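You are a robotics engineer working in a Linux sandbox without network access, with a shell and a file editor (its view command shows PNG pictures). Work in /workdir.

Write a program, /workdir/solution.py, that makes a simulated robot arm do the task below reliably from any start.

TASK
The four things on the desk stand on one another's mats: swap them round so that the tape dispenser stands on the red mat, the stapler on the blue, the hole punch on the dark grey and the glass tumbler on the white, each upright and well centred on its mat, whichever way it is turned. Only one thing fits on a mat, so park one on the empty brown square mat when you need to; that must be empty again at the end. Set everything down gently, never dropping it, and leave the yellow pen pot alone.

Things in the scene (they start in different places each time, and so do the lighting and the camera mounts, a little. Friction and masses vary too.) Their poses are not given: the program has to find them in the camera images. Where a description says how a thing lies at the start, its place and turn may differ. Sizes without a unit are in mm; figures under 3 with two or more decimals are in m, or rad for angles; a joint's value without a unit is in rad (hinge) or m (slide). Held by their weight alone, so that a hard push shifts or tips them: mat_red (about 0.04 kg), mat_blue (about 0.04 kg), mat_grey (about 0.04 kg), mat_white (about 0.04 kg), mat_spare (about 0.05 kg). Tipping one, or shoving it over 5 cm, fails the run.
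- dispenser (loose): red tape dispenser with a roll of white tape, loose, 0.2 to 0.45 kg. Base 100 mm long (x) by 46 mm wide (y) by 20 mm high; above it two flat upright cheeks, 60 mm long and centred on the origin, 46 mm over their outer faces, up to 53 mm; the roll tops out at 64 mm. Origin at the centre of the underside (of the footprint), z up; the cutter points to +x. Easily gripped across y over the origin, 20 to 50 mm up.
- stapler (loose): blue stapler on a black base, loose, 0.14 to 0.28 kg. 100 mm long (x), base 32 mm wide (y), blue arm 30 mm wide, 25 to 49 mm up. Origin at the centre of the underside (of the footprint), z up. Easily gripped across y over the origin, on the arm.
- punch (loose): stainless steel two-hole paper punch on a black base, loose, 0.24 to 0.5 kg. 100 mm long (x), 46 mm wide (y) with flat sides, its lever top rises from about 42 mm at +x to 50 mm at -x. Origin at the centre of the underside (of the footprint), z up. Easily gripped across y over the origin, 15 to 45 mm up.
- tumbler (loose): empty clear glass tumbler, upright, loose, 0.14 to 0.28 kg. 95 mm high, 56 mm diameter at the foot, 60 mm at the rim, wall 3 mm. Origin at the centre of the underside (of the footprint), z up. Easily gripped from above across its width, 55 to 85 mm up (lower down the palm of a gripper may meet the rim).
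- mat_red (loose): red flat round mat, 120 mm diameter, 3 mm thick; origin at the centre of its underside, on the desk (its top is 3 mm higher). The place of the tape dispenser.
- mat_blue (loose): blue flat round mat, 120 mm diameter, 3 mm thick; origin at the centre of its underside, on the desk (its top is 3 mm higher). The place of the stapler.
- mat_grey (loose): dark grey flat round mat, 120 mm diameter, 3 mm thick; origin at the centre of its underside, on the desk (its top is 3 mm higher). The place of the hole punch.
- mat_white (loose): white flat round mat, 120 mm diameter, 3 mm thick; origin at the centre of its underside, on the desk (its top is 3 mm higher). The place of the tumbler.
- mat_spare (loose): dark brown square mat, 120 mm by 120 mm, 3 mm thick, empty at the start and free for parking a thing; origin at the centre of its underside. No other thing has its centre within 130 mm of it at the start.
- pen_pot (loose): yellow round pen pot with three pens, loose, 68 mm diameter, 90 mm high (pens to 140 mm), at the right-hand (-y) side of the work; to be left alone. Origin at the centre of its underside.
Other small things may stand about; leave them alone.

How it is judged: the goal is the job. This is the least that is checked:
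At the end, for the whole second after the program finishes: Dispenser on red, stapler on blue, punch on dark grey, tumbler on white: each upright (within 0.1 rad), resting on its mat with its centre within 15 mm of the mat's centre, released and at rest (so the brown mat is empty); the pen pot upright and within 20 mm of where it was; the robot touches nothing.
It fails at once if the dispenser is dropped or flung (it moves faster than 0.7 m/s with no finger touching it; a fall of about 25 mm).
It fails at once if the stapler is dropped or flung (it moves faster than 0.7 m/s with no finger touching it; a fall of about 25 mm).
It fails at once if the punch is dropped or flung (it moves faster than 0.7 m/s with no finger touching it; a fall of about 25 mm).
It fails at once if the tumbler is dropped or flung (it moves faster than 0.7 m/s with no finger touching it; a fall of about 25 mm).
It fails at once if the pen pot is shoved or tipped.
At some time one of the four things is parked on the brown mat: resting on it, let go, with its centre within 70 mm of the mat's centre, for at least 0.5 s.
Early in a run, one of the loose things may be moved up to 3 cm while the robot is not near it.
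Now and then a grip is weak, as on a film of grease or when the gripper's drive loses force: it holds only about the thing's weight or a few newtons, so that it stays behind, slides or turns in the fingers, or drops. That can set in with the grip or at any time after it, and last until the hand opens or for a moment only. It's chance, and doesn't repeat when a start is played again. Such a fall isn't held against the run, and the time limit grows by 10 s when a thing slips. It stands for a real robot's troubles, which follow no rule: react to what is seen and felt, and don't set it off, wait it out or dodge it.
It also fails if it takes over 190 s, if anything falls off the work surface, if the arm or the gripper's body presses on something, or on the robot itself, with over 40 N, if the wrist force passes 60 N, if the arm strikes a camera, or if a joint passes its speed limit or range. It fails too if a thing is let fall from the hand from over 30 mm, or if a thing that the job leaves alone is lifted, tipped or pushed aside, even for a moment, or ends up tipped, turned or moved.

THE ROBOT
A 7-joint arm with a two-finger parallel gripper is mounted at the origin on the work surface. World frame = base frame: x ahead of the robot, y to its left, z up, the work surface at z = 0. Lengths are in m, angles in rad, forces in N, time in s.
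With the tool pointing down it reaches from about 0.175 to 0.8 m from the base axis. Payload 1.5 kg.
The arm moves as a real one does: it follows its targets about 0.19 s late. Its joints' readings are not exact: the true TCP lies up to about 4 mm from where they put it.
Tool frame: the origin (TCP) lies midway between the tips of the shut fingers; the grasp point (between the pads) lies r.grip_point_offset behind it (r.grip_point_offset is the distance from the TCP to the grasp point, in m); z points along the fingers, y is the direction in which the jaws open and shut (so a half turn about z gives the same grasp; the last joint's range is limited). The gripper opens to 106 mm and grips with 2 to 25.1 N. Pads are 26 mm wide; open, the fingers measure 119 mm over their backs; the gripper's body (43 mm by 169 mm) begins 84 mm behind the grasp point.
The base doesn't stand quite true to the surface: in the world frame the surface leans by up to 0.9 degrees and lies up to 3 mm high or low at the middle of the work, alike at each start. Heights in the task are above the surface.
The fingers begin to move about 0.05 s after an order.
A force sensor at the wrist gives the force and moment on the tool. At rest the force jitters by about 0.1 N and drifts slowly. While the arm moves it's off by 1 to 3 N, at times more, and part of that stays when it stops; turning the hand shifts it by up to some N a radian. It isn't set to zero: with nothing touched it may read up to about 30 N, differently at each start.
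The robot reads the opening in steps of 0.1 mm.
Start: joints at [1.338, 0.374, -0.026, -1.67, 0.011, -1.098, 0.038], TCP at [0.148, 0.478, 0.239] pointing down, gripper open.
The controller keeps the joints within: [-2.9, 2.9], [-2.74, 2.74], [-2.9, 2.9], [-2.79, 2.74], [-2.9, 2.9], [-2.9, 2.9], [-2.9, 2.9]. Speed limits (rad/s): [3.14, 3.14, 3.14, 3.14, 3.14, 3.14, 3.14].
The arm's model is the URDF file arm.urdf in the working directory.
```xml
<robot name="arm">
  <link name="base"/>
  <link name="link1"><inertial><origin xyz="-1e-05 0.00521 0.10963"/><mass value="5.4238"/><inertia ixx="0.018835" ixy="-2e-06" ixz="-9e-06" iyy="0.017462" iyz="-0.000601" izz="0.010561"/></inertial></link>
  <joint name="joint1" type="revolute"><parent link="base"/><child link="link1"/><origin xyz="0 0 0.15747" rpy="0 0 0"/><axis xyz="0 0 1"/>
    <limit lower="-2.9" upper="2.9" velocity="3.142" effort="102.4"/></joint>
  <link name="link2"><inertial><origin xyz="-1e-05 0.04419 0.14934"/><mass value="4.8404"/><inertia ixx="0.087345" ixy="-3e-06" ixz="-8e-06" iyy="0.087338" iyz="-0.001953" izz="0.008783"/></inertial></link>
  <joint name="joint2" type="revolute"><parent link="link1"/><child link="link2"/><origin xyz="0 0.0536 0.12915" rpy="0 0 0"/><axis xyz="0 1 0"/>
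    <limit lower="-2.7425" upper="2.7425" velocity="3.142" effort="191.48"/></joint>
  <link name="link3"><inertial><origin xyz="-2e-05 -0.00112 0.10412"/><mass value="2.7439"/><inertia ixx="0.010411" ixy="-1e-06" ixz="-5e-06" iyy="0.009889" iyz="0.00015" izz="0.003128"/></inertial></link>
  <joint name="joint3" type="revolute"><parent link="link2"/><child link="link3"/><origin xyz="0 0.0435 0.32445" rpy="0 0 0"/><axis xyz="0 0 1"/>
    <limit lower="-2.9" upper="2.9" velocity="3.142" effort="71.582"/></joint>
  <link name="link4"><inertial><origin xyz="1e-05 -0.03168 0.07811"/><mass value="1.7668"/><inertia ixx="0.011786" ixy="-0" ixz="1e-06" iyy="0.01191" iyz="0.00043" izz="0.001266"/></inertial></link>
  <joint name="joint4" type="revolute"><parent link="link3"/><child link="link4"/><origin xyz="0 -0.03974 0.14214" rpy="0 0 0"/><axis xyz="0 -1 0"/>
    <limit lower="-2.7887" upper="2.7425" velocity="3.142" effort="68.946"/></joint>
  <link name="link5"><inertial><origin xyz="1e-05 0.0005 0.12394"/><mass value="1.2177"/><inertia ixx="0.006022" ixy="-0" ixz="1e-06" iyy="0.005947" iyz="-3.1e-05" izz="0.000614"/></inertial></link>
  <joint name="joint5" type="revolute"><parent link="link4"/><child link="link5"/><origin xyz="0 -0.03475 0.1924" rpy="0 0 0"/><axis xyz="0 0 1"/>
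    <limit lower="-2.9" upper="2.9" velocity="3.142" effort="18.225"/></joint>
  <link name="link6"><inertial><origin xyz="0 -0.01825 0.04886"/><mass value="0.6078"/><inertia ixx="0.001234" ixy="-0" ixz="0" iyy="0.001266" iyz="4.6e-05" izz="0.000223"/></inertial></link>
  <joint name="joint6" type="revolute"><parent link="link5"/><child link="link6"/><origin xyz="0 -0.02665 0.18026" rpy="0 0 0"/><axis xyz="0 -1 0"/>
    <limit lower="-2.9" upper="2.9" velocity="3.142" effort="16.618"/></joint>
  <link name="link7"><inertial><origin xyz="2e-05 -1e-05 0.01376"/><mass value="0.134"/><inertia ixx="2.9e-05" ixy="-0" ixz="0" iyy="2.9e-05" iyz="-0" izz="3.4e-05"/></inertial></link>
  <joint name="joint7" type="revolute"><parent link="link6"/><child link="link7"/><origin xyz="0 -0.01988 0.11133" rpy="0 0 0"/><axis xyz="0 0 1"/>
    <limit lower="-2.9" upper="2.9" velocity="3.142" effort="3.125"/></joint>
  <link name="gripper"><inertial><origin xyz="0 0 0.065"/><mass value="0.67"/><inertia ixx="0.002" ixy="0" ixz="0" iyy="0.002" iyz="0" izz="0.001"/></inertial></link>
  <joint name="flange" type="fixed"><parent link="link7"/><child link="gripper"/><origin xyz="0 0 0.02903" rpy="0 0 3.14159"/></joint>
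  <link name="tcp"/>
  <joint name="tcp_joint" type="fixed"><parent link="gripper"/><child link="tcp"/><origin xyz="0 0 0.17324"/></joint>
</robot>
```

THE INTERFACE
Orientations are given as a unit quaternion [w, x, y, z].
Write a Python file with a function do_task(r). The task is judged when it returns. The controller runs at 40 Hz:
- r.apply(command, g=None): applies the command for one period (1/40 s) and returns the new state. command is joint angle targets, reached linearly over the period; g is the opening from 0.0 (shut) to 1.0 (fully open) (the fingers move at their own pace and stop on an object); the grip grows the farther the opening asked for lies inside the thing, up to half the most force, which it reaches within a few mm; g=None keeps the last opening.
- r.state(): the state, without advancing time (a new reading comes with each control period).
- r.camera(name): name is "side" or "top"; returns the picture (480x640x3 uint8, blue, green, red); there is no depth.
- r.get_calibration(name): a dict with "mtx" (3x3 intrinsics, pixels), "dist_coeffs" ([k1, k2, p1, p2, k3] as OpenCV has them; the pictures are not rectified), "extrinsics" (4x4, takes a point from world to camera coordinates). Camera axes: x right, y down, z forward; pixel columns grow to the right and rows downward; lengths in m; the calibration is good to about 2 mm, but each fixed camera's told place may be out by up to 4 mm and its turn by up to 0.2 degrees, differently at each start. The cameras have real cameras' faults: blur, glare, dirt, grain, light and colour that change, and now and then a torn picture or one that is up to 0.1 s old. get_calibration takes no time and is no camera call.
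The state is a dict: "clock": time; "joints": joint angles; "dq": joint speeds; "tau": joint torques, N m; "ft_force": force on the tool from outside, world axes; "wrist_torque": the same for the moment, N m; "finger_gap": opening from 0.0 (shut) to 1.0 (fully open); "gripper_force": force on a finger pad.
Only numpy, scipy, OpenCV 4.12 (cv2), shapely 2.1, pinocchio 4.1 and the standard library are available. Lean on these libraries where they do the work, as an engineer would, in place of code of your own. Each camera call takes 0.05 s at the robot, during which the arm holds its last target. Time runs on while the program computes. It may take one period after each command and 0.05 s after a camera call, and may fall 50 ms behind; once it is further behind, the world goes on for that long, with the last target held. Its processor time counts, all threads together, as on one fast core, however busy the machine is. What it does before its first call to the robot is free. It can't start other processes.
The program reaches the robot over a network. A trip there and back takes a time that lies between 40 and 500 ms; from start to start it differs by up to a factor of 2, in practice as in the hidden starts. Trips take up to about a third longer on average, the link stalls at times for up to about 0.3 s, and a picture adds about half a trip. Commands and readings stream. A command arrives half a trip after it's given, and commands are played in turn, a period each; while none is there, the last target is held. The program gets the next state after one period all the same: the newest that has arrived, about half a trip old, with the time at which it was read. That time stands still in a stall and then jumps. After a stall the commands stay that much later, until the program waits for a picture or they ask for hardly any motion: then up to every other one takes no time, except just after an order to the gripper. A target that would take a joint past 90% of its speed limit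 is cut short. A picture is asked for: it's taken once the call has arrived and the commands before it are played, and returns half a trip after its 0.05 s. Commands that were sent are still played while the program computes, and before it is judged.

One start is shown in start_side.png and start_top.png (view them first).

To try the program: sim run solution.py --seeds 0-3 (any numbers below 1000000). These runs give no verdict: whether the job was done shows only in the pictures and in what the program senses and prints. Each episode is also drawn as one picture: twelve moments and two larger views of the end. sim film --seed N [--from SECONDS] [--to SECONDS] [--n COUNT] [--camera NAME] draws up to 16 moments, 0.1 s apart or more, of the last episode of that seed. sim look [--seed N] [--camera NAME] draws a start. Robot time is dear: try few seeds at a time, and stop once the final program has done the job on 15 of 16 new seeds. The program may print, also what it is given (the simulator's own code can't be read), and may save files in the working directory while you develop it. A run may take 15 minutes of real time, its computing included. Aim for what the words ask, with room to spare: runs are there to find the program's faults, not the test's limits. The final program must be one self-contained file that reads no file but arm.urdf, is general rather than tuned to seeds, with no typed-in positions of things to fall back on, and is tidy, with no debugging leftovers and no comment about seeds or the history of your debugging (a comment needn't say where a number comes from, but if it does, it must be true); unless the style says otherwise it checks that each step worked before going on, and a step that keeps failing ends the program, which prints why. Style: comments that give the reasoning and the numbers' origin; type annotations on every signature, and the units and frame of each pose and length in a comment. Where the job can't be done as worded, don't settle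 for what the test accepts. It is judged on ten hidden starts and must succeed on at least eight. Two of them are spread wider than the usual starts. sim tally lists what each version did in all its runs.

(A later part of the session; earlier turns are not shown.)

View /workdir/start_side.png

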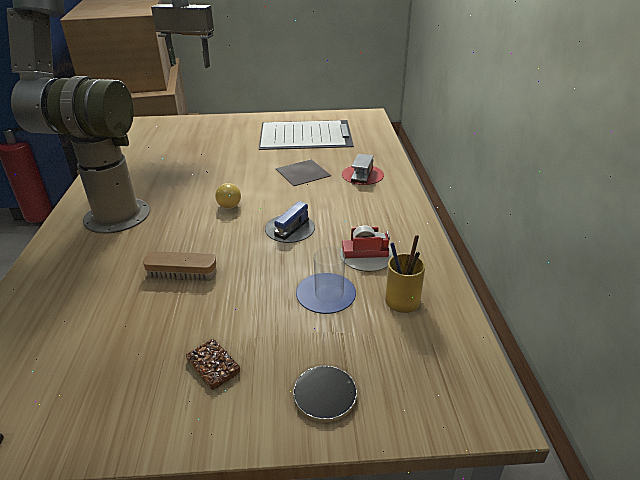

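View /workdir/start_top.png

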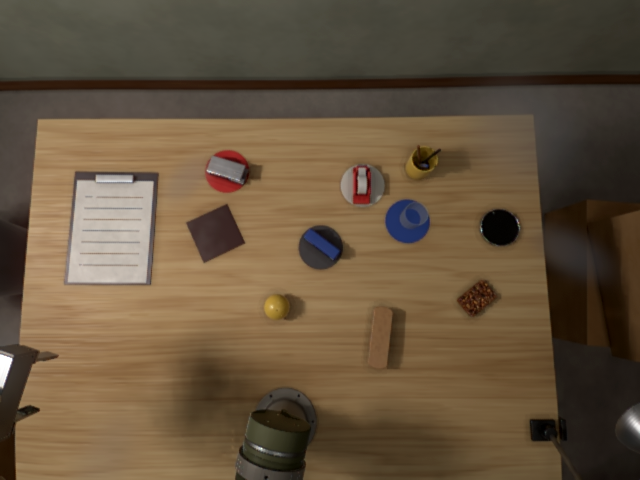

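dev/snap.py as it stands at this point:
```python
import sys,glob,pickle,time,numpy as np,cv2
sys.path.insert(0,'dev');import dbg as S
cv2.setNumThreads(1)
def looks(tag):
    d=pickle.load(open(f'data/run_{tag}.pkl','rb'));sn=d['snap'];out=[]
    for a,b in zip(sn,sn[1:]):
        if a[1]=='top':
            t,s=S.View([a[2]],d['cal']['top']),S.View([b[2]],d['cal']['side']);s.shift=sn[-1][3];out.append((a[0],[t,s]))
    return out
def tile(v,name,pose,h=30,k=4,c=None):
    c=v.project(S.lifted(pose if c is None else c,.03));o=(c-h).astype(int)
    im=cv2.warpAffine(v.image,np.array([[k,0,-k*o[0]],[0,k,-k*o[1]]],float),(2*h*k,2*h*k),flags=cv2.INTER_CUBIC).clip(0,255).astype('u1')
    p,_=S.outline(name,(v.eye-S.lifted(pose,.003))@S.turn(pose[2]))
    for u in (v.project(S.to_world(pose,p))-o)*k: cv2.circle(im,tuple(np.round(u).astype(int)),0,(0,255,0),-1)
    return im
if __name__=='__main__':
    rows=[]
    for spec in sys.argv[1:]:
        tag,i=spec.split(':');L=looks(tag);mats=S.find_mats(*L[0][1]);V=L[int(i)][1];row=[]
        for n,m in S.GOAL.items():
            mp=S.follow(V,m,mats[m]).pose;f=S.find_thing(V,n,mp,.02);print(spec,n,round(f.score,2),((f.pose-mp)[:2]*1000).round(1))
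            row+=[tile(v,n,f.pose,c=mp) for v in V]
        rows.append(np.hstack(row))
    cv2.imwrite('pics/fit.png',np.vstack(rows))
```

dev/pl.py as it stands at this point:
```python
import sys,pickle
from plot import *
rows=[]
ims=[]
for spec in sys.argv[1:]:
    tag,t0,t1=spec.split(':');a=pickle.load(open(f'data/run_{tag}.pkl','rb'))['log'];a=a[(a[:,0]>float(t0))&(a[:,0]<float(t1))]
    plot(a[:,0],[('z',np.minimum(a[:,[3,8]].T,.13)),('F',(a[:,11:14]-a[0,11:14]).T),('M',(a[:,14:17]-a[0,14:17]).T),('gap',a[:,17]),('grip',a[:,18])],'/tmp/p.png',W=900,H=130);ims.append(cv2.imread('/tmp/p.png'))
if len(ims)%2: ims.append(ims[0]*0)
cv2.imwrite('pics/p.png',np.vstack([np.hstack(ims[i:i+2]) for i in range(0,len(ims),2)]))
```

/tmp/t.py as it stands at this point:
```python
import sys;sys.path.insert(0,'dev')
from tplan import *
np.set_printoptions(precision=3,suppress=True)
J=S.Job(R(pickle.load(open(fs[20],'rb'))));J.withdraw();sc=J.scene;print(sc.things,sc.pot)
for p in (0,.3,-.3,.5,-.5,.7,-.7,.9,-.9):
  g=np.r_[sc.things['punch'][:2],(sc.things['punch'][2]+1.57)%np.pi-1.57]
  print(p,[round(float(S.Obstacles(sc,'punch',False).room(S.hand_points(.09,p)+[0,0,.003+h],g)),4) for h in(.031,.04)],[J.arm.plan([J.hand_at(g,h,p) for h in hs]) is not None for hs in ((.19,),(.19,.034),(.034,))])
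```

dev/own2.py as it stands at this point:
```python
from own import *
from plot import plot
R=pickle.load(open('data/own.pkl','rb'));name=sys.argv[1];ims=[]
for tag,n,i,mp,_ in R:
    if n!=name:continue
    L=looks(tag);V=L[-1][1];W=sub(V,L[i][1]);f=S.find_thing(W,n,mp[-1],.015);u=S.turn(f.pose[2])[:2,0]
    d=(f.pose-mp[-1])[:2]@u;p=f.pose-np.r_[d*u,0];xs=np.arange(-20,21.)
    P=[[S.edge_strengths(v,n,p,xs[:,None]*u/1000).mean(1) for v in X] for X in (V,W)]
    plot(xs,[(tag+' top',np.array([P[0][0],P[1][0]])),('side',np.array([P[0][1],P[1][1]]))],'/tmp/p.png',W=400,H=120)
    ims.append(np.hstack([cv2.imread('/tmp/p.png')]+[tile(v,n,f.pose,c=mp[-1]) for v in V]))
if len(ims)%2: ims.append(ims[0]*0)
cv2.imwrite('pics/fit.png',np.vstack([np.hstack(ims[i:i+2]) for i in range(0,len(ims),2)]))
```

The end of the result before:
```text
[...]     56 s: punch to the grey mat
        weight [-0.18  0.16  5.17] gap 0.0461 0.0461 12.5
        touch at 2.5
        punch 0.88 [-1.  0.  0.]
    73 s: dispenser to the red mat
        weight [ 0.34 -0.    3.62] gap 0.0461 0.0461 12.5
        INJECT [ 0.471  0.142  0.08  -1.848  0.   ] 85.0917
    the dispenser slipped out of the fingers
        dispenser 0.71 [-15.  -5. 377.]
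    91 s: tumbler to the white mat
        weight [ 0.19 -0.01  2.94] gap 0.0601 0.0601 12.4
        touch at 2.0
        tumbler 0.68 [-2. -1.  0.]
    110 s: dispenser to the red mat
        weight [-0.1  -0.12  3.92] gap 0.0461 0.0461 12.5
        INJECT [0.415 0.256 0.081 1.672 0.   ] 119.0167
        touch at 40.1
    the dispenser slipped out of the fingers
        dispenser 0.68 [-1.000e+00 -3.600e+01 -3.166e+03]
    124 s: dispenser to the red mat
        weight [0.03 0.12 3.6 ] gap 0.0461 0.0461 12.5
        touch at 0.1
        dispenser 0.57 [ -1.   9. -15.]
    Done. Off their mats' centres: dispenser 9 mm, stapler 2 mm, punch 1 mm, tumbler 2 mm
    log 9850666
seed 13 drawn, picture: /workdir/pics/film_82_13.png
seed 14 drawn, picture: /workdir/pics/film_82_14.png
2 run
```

```bash
cd /workdir; cat > dev/lk.py <<'E'
from snap import *
rows=[]
for spec in sys.argv[1:]:
    tag,i=spec.split(':');t,V=looks(tag)[int(i)]
    rows.append(np.hstack([cv2.putText(cv2.resize(v.image[y0:y0+200,x0:x0+360],None,fx=2.5,fy=2.5,interpolation=cv2.INTER_CUBIC).clip(0,255).astype('u1'),'%s %.0f'%(spec,t),(10,30),0,1,(0,255,0),2) for v,(y0,x0) in zip(V,((100,130),(120,150)))]))
cv2.imwrite('pics/fit.png',np.vstack(rows))
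E
python3 dev/lk.py 9831514:2 9831514:-1 9850666:2 9850666:-1; python3 dev/pl.py 9831514:84:92 9850666:116:123
```

View /workdir/pics/fit.png

View /workdir/pics/p.png

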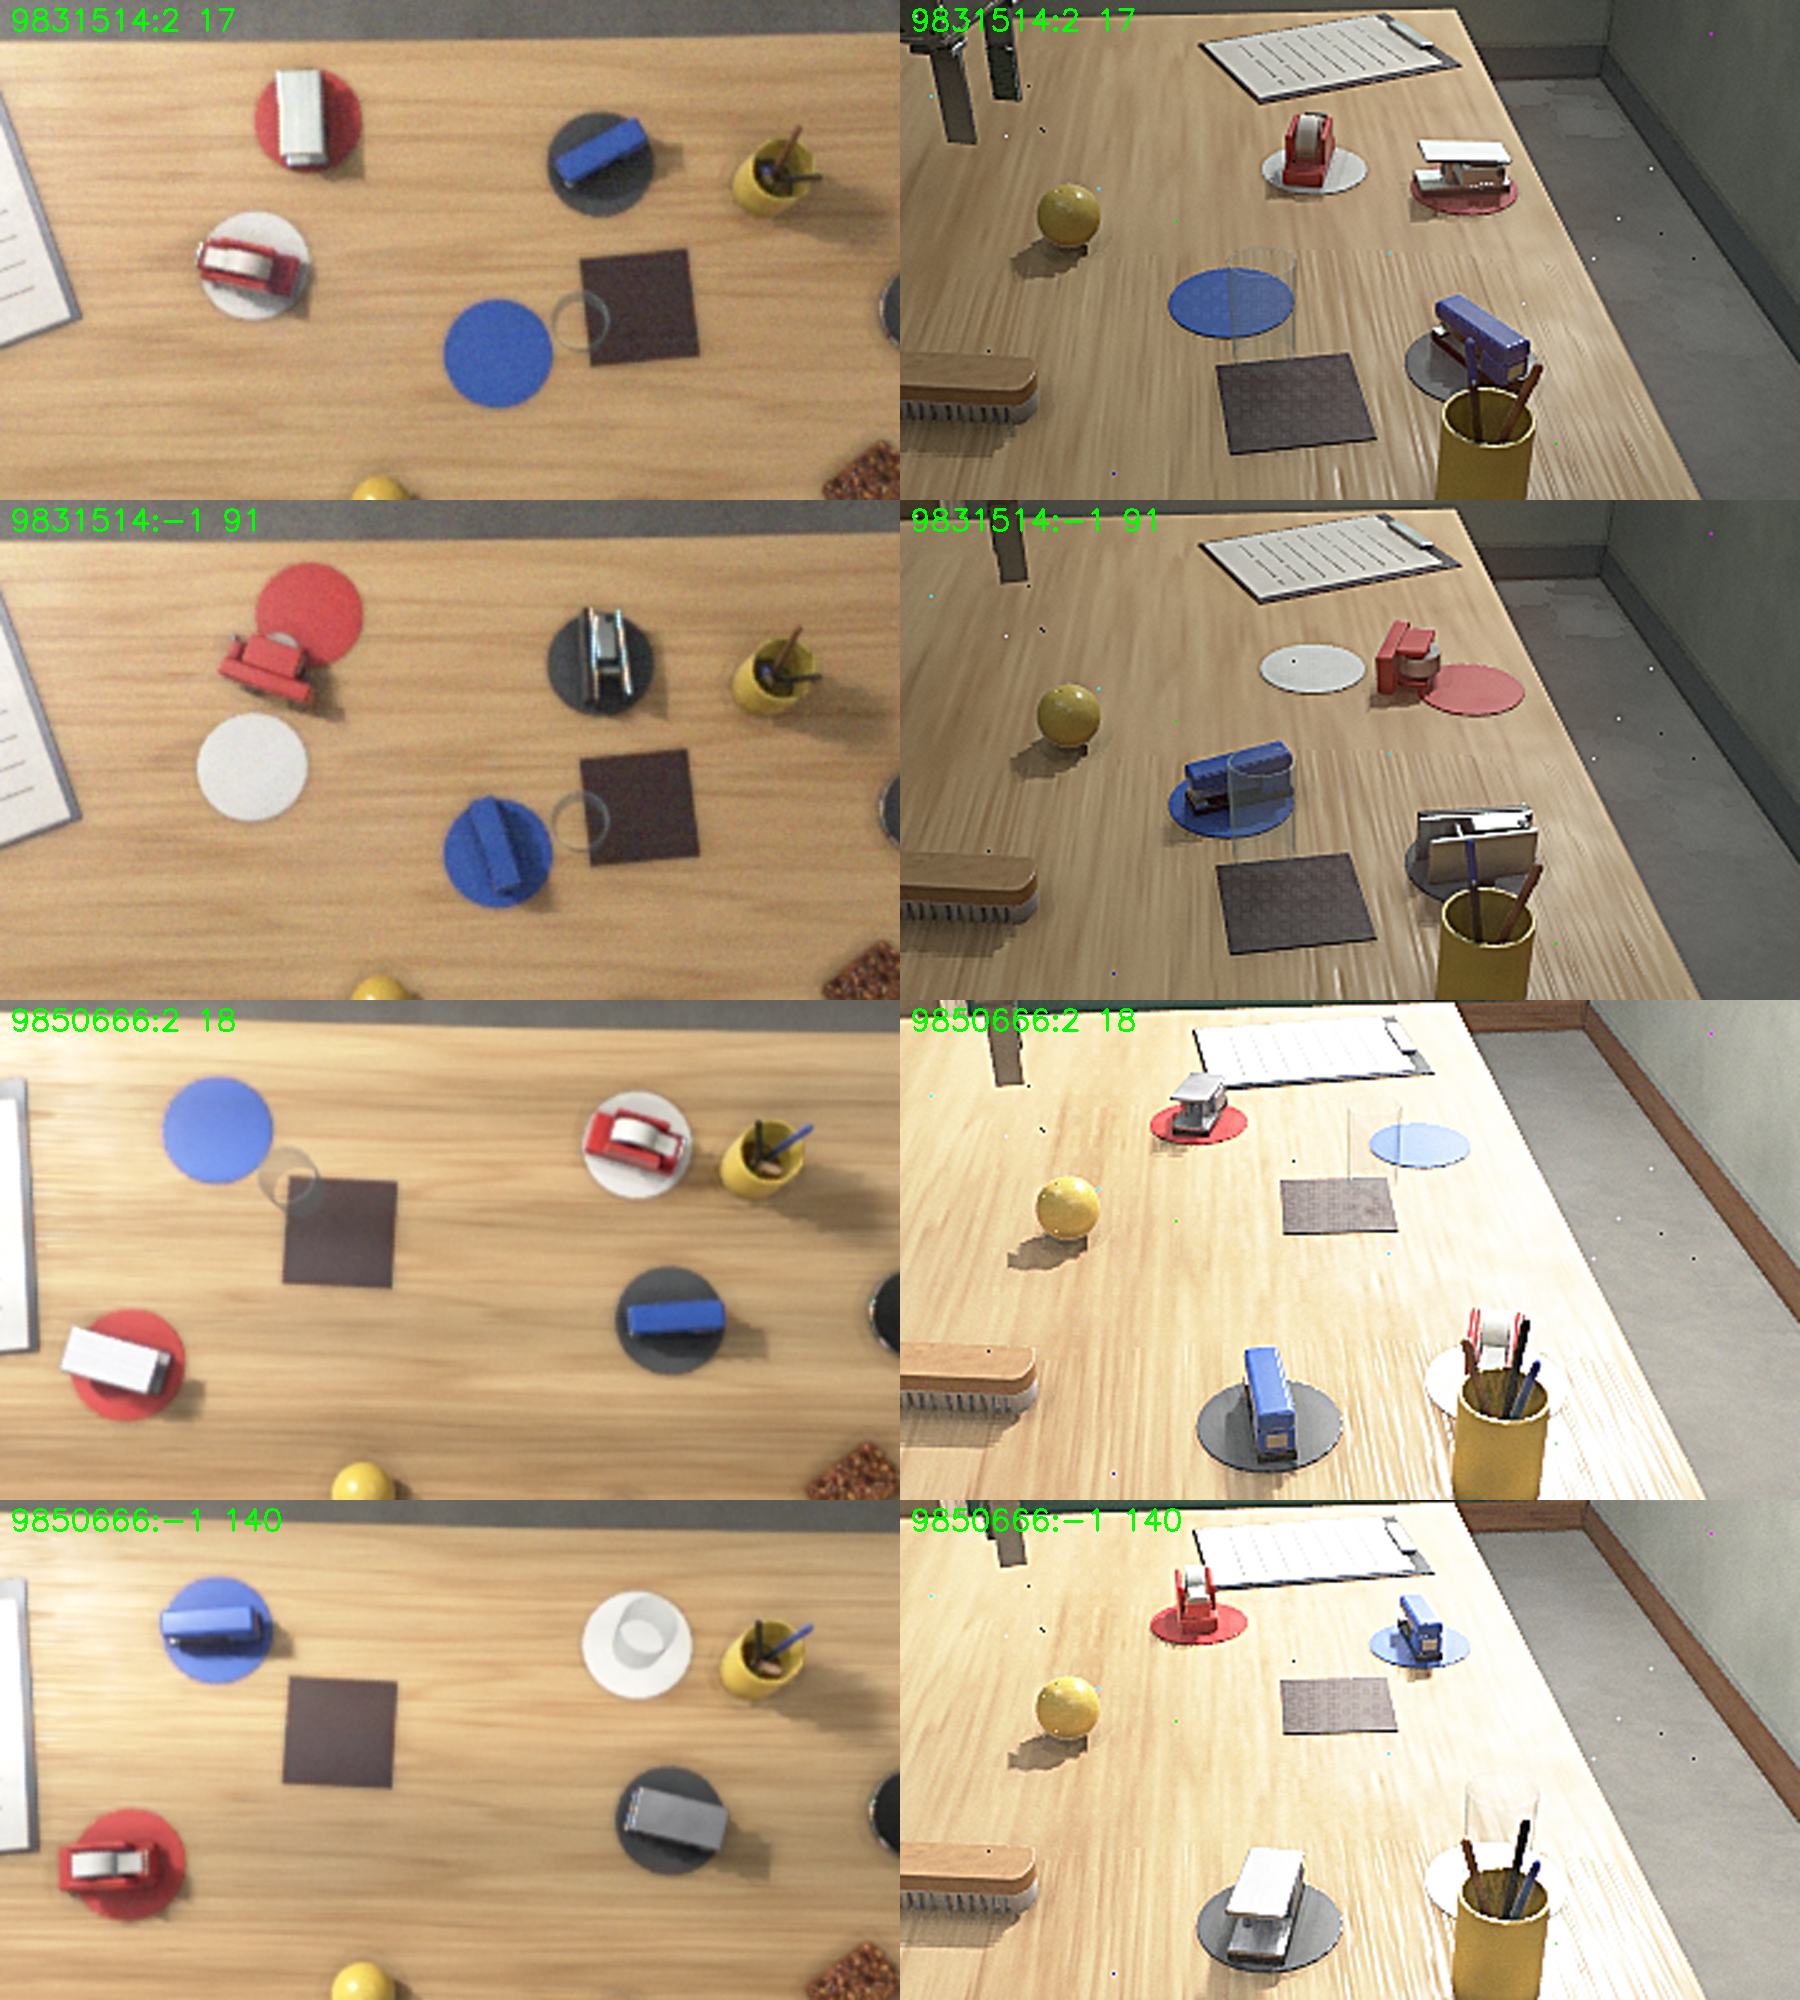

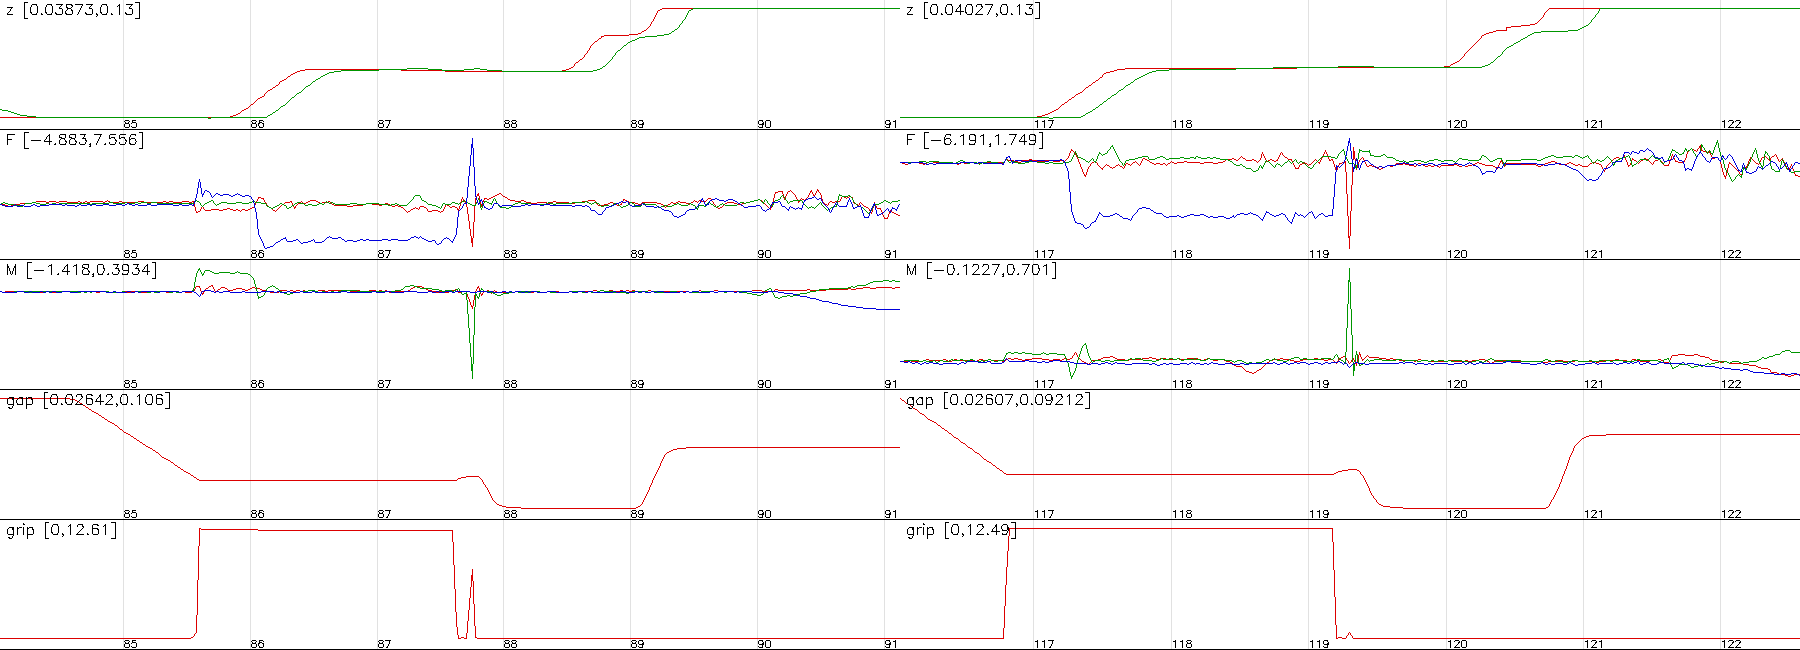

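```bash
cd /workdir; sim film --seed 13 --from 45.9 --to 46.7 --n 8; python3 dev/pl.py 9415138:10:16 9415138:95:101 9493998:44:50 9493998:95:101 9831514:44:49 9831514:55:61
```

View /workdir/pics/p.png

```bash
cd /workdir; python3 dev/lk.py 9831514:4 9831514:5
```

View /workdir/pics/fit.png

```text
picture: /workdir/pics/part_1_13.png
```

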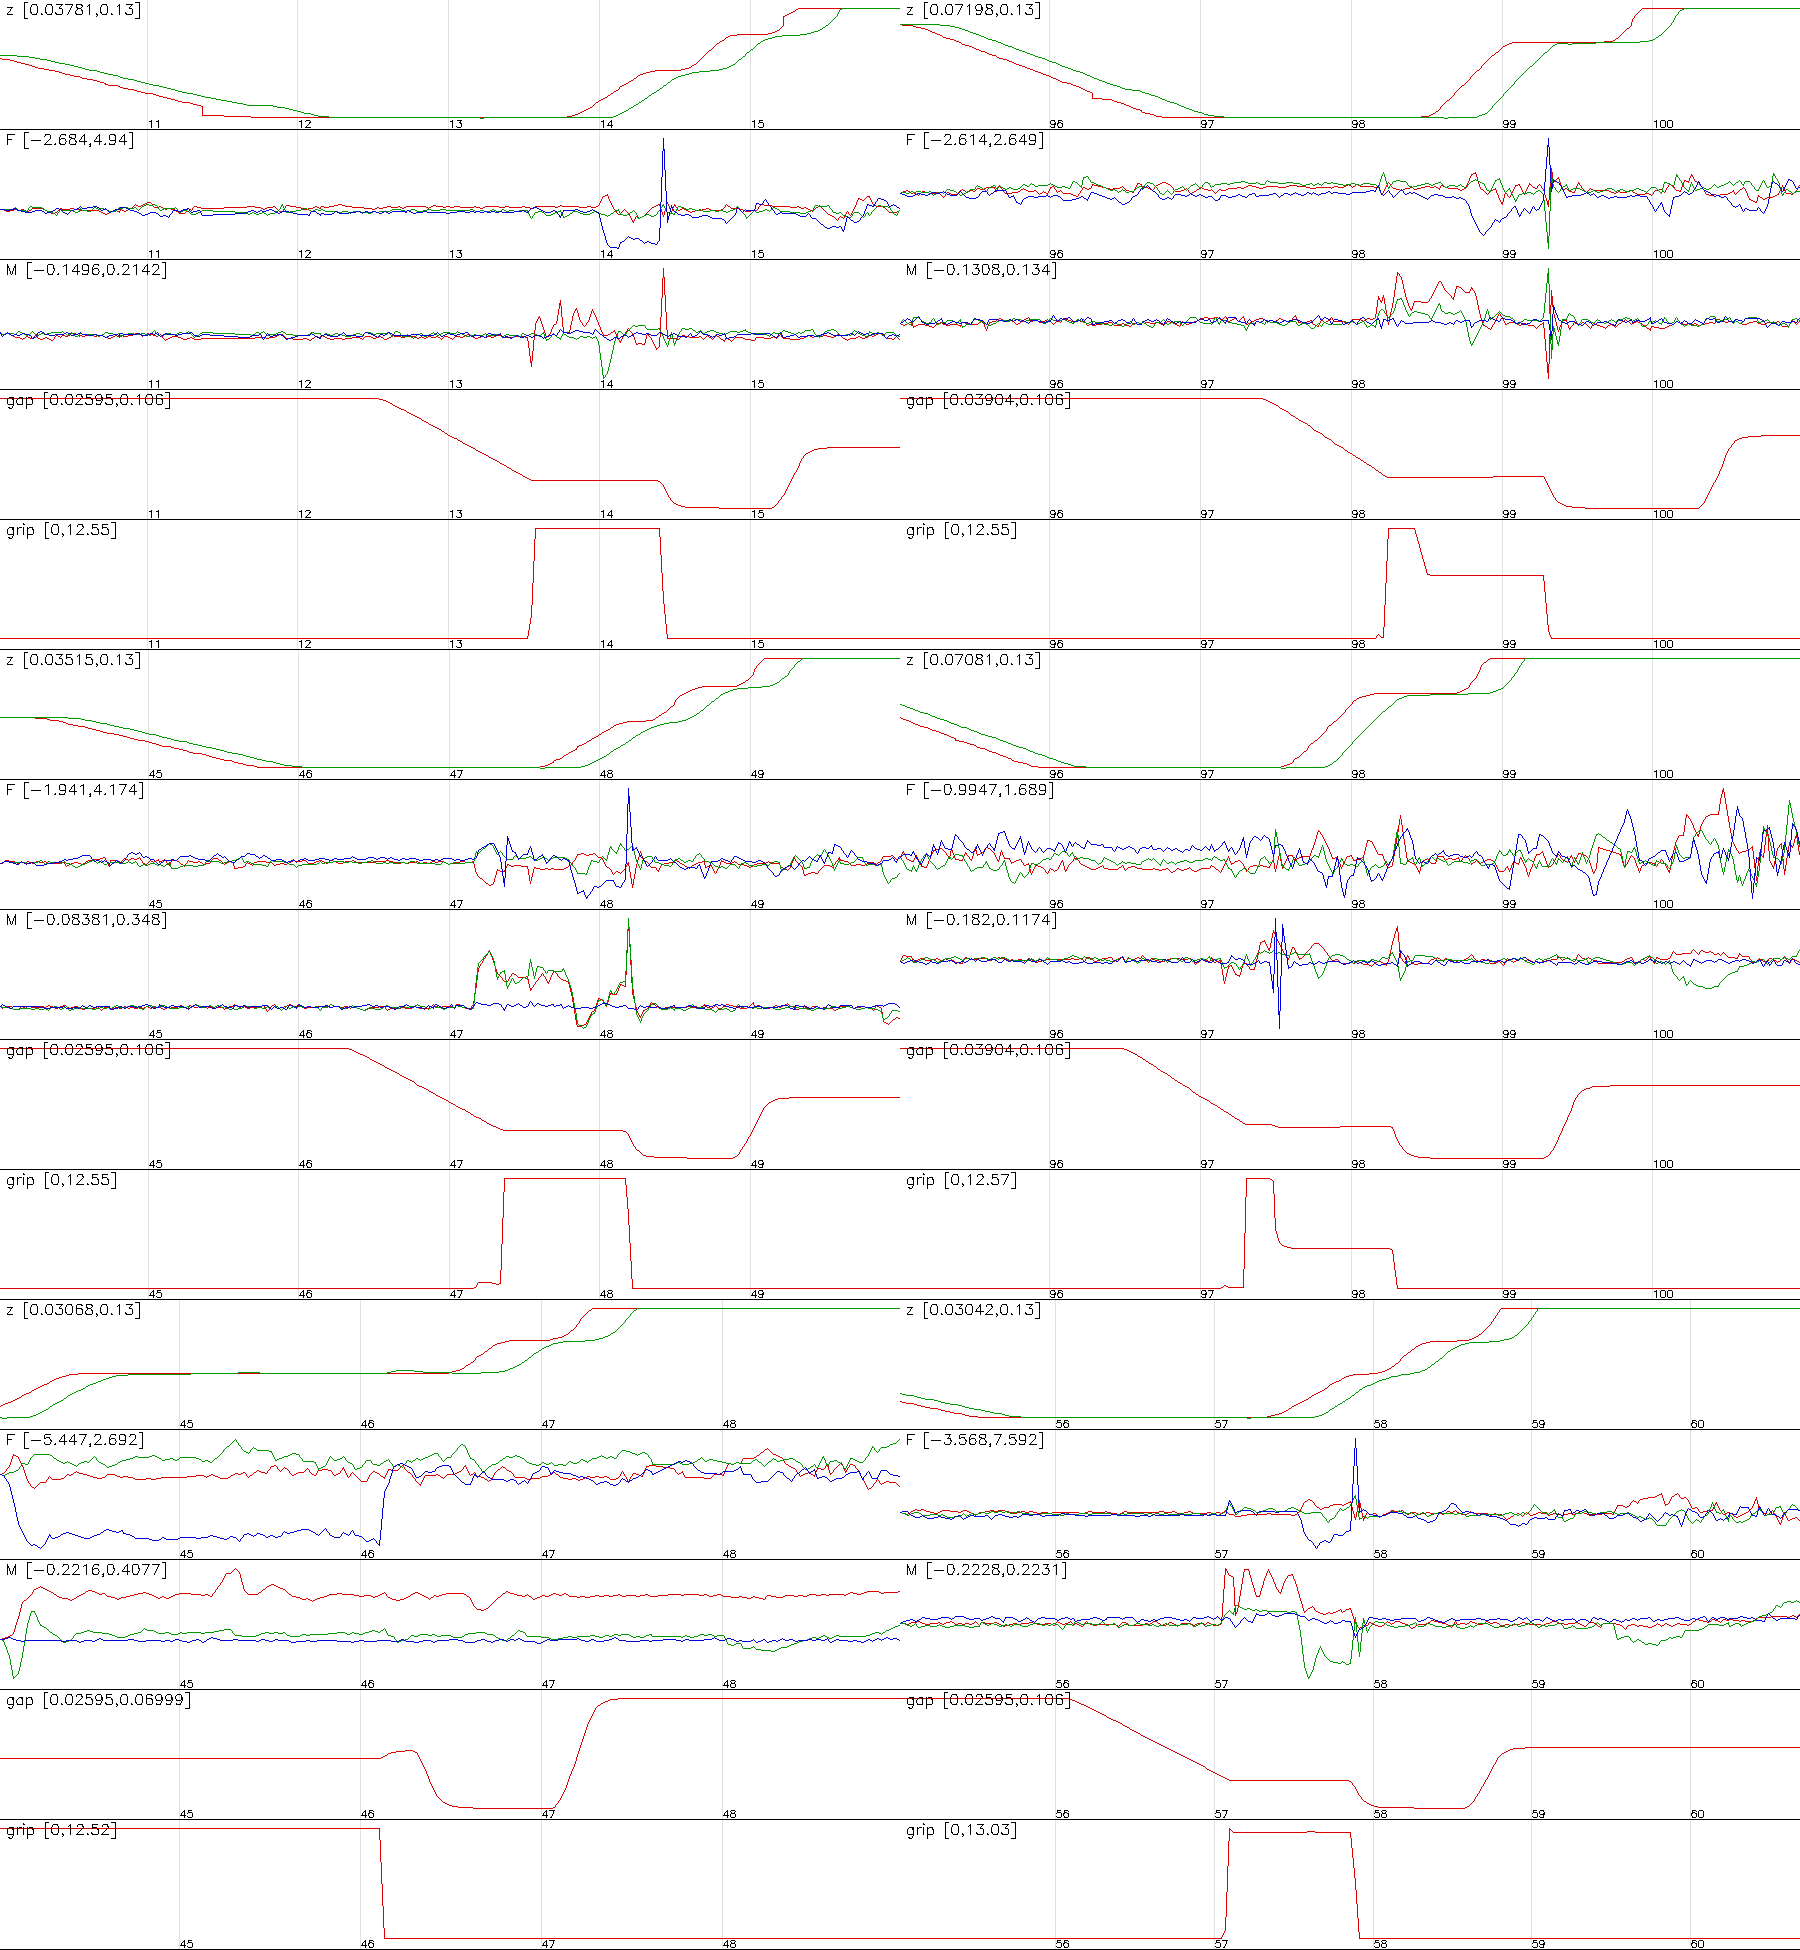

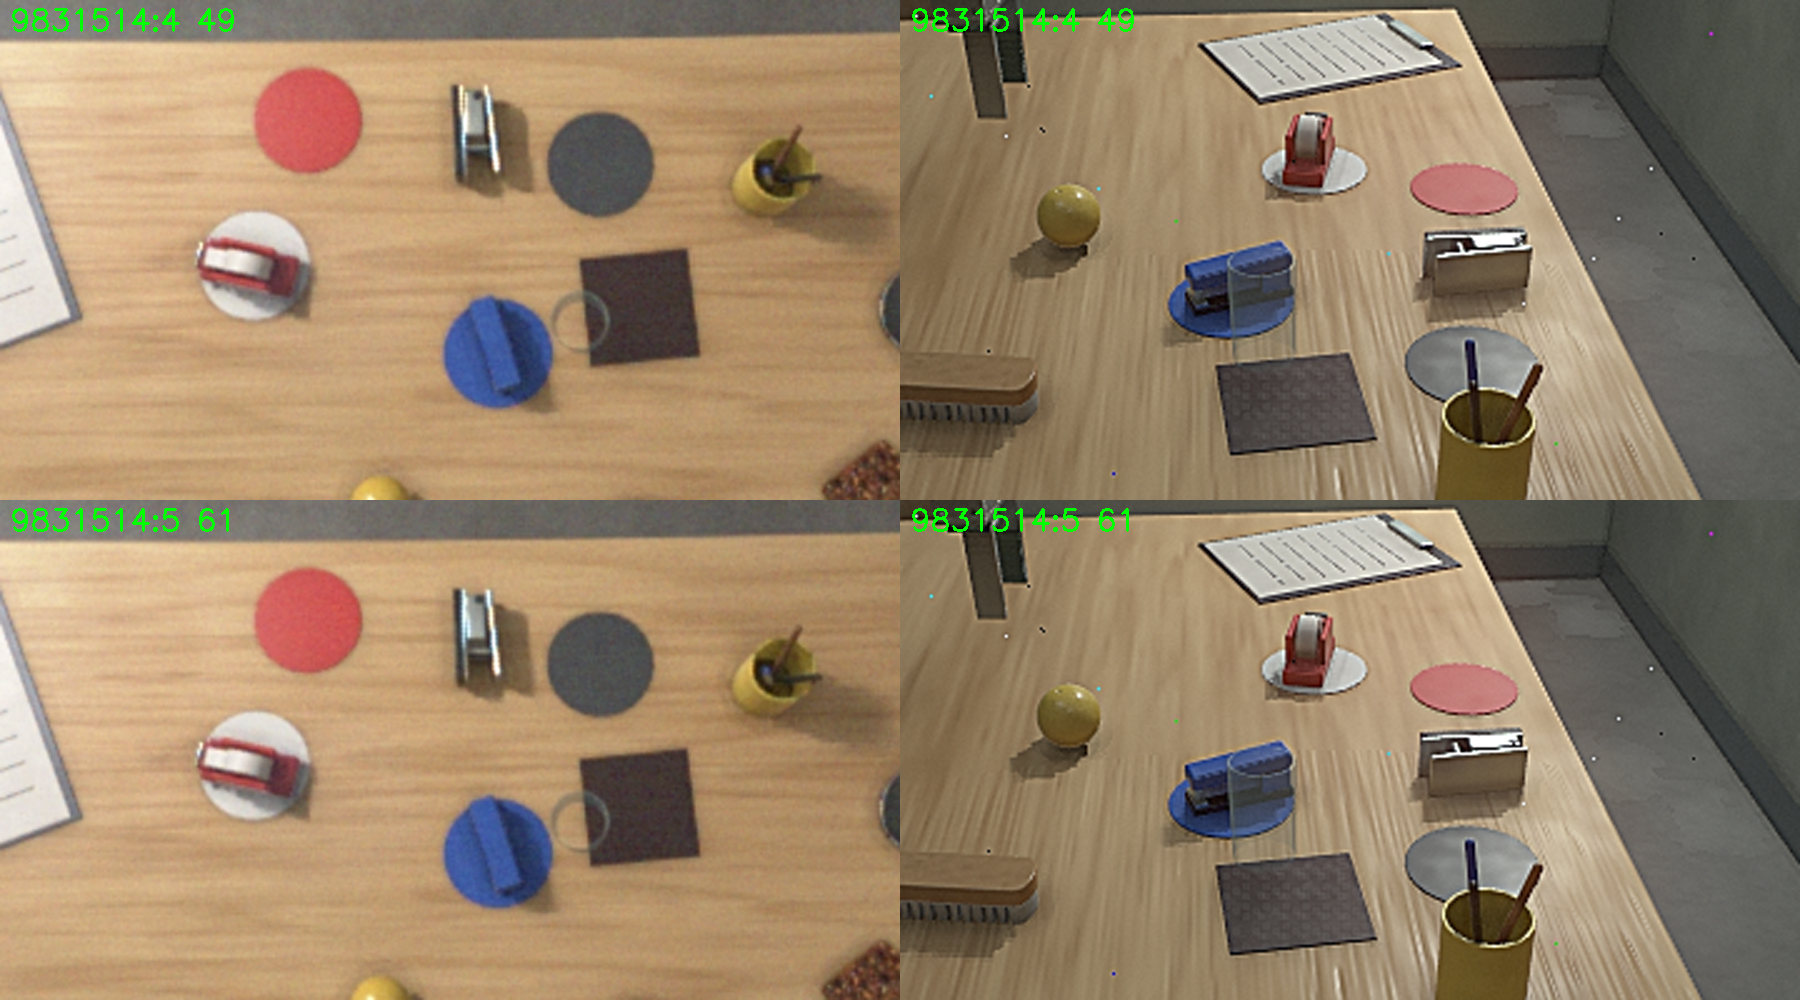

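```bash
cd /workdir; python3 -c "
import cv2
a=cv2.imread('pics/part_1_13.png');print(a.shape);h,w=a.shape[0]//2,a.shape[1]//4
t=[cv2.resize(a[i*h+int(h*.25):i*h+int(h*.65),j*w+int(w*.42):j*w+int(w*.72)],None,fx=4.5,fy=4.5,interpolation=cv2.INTER_CUBIC) for i in(0,1) for j in range(4)]
cv2.imwrite('pics/fit.png',cv2.vconcat([cv2.hconcat(t[:4]),cv2.hconcat(t[4:])]))"
```

View /workdir/pics/fit.png

```text
(900, 1200, 3)
```

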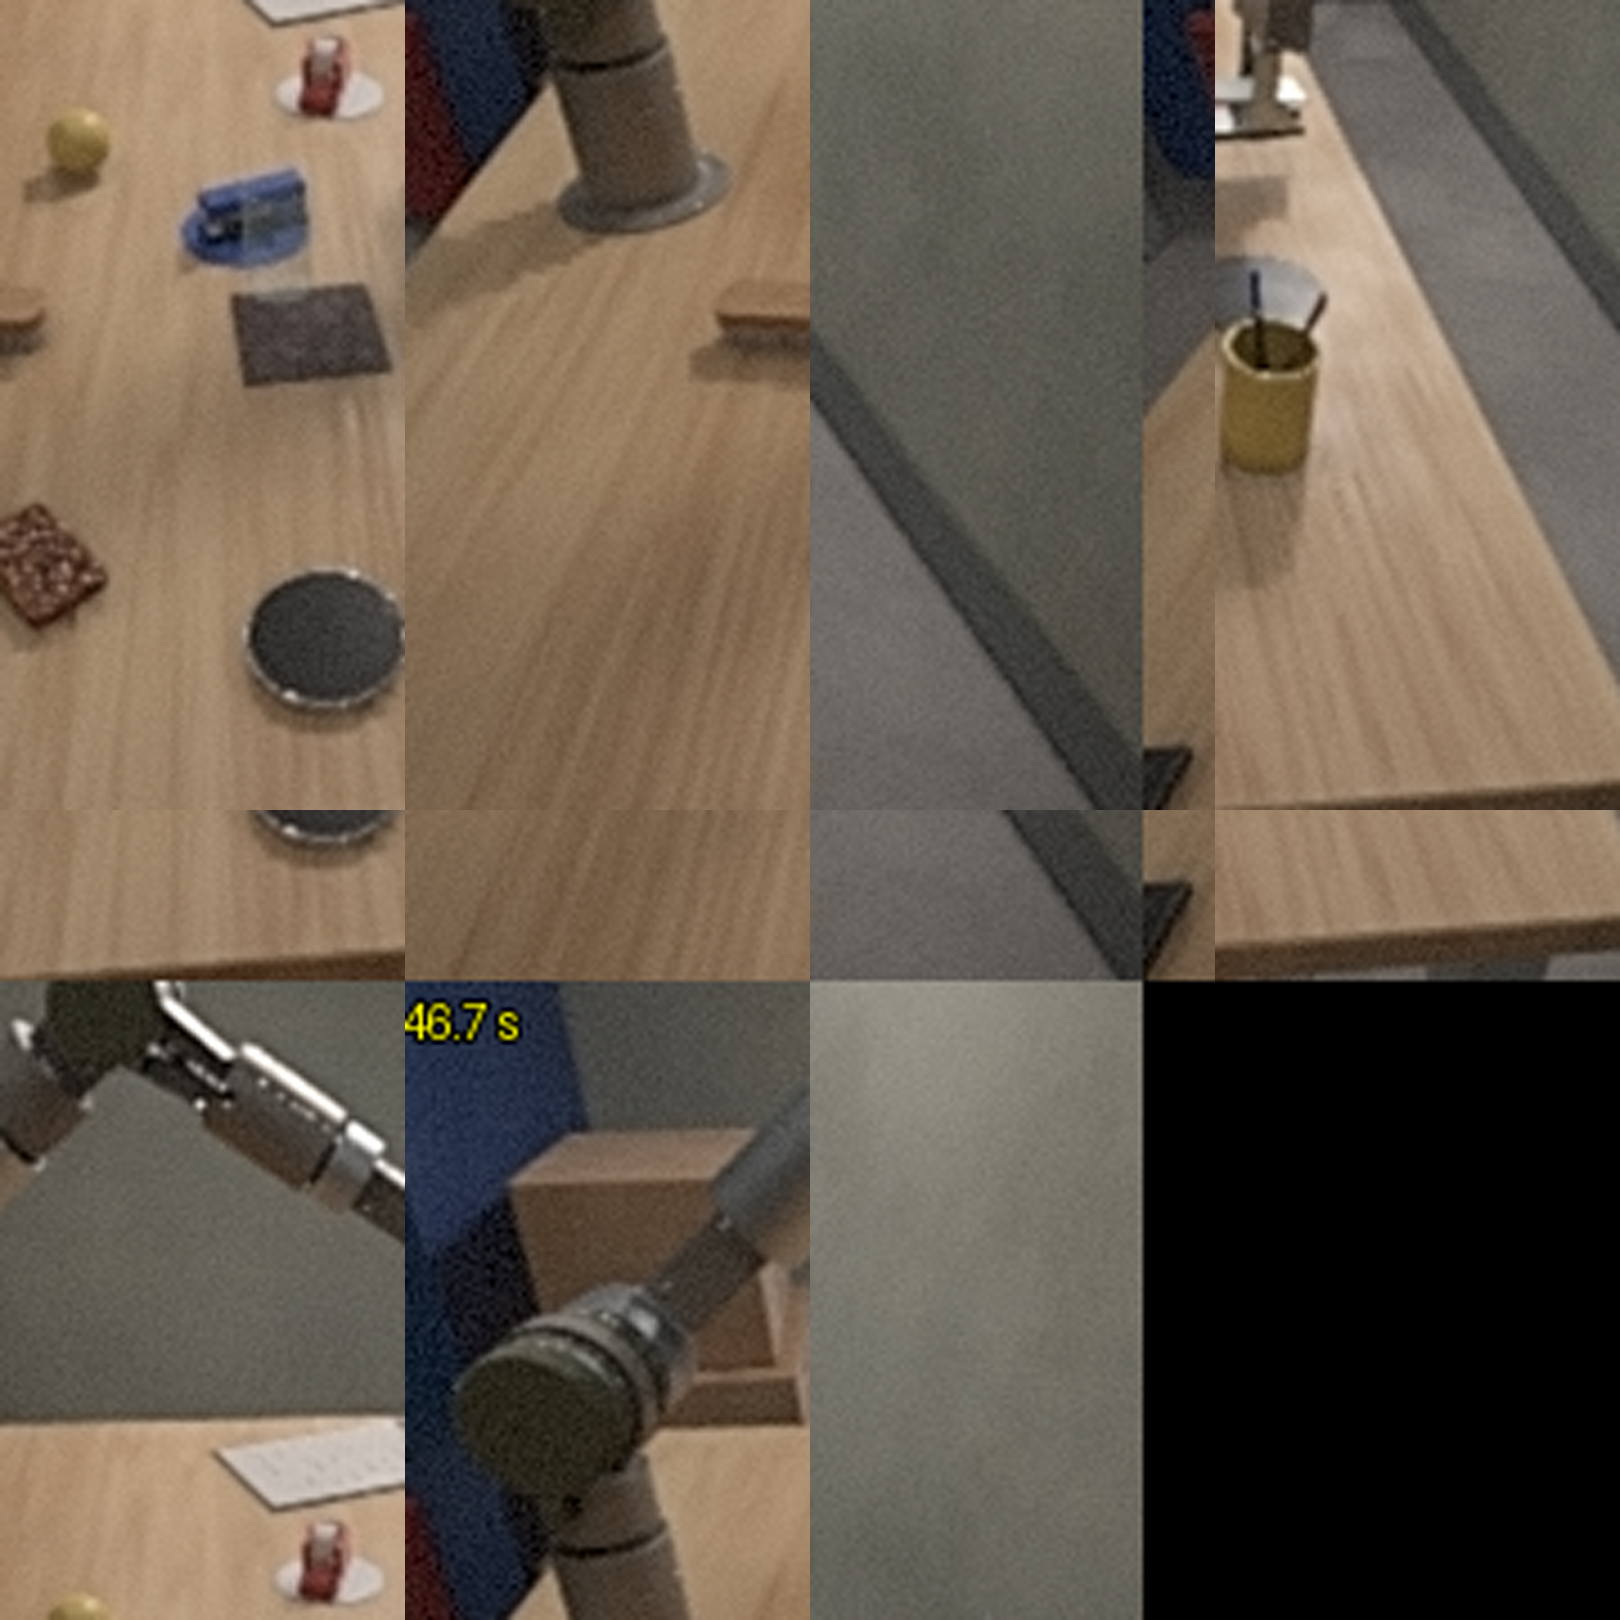

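```bash
cd /workdir; python3 -c "
import cv2
a=cv2.imread('pics/part_1_13.png');h,w=300,400
t=[cv2.resize(a[i*h+95:i*h+185,j*w+195:j*w+275],None,fx=5,fy=5,interpolation=cv2.INTER_CUBIC) for i in(0,1,2) for j in range(3)]
cv2.imwrite('pics/fit.png',cv2.vconcat([cv2.hconcat(t[:4]),cv2.hconcat(t[4:8])]))"
```

View /workdir/pics/fit.png

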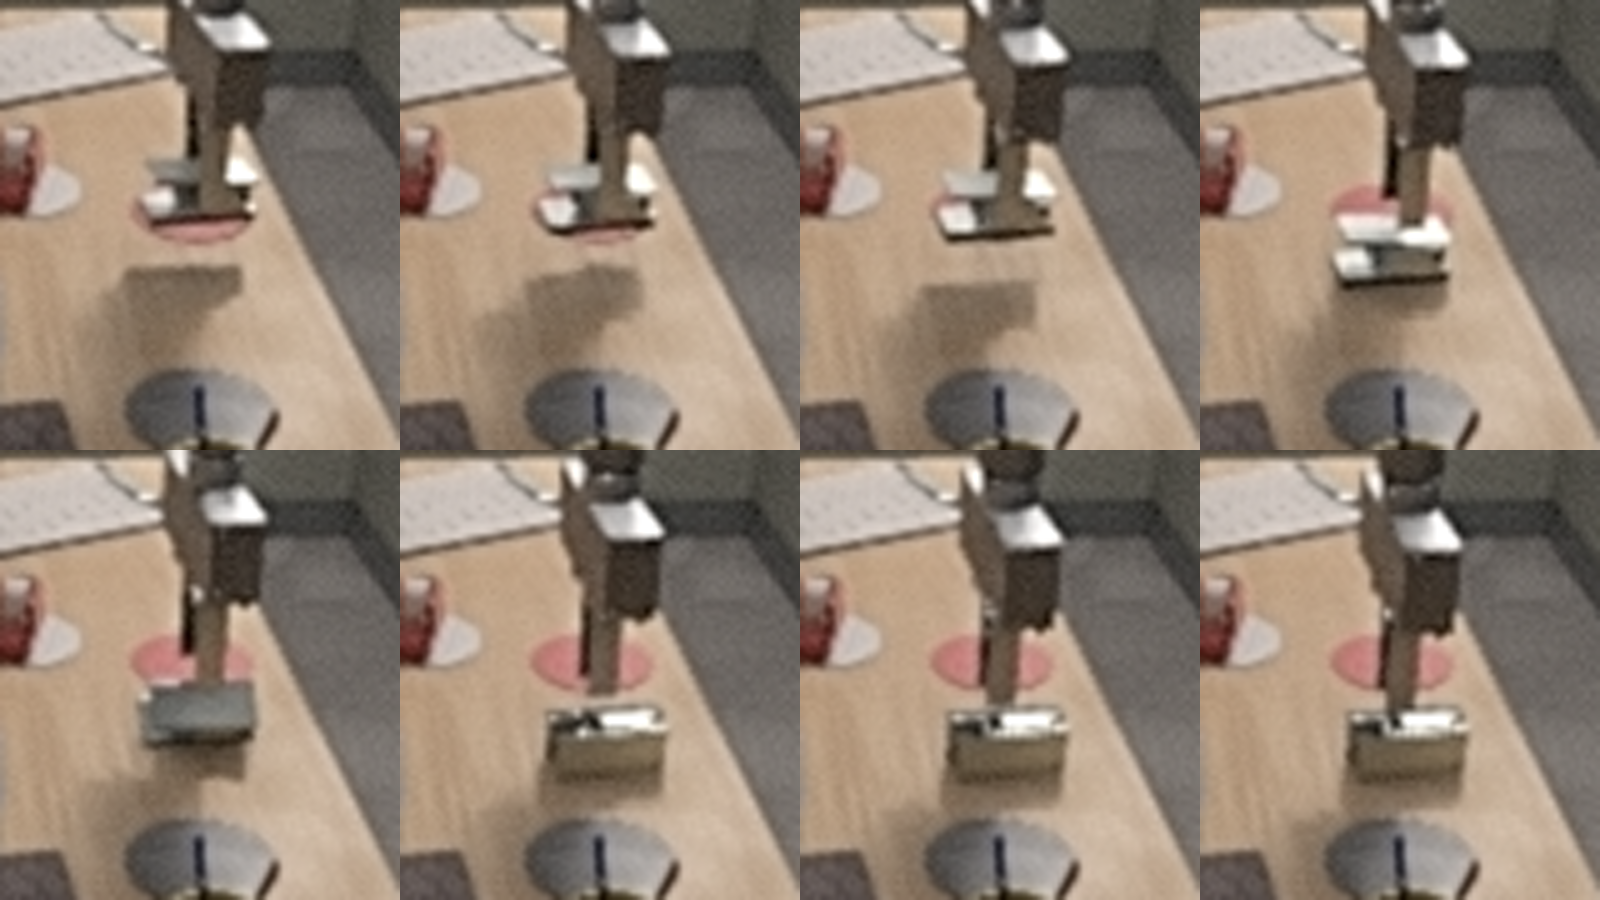

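```bash
cd /workdir; cat > /tmp/t.py <<'E'
import sys;sys.path.insert(0,'dev')
from snap import *
from multiprocessing import Pool
def sd(v,p):
    c=v.colours(S.to_world(p,S.grid(np.linspace(-.036,.036,5),[-.015,0,.015],[.046])));return round(float(c[:,1].std()/(c[:,1].mean()+20)),2)
def one(f):
    d=pickle.load(open(f,'rb'));V=[S.View(d[n],d['cal'][n]) for n in('top','side')];m=S.find_mats(*V);V[1].shift=S.side_shift(V[1],m)
    return sd(V[0],max((S.find_thing(V,'punch',m[k],.02) for k in('red','blue')),key=lambda s:s.score).pose)
print(sorted(Pool(4).map(one,glob.glob('data/cap*'))))
L=looks(9831514)
for i,c in((4,(.68,-.05)),(5,(.68,-.05)),(6,(.635,-.2)),(7,(.635,-.2))):
    f=S.find_thing(L[i][1],'punch',np.array(c),.05);print(f,sd(L[i][1][0],f.pose))
E
OMP_NUM_THREADS=1 python3 /tmp/t.py
```

```text
[0.0, 0.0, 0.0, 0.01, 0.01, 0.01, 0.01, 0.01, 0.01, 0.01, 0.01, 0.01, 0.02, 0.02, 0.02, 0.02, 0.02, 0.02, 0.02, 0.02, 0.02, 0.02, 0.02, 0.02, 0.02, 0.02, 0.02, 0.03, 0.03, 0.03, 0.03, 0.03, 0.03, 0.03, 0.03, 0.03, 0.03, 0.03, 0.03, 0.03, 0.03, 0.03, 0.04, 0.04, 0.04, 0.04, 0.04, 0.04, 0.04, 0.04, 0.04, 0.04, 0.04, 0.04, 0.04, 0.05, 0.05, 0.05, 0.06, 0.06, 0.06, 0.06, 0.07, 0.08]
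Sighting(pose=array([ 0.689     , -0.0765    ,  0.07089969]), score=0.735705554485321) 0.28
Sighting(pose=array([ 0.6815    , -0.078     ,  0.07089969]), score=0.7175227403640747) 0.25
Sighting(pose=array([ 0.657     , -0.218     ,  0.08589969]), score=0.5138891339302063) 0.25
Sighting(pose=array([ 0.6565    , -0.2175    ,  0.10089969]), score=0.5187384883562723) 0.25
```

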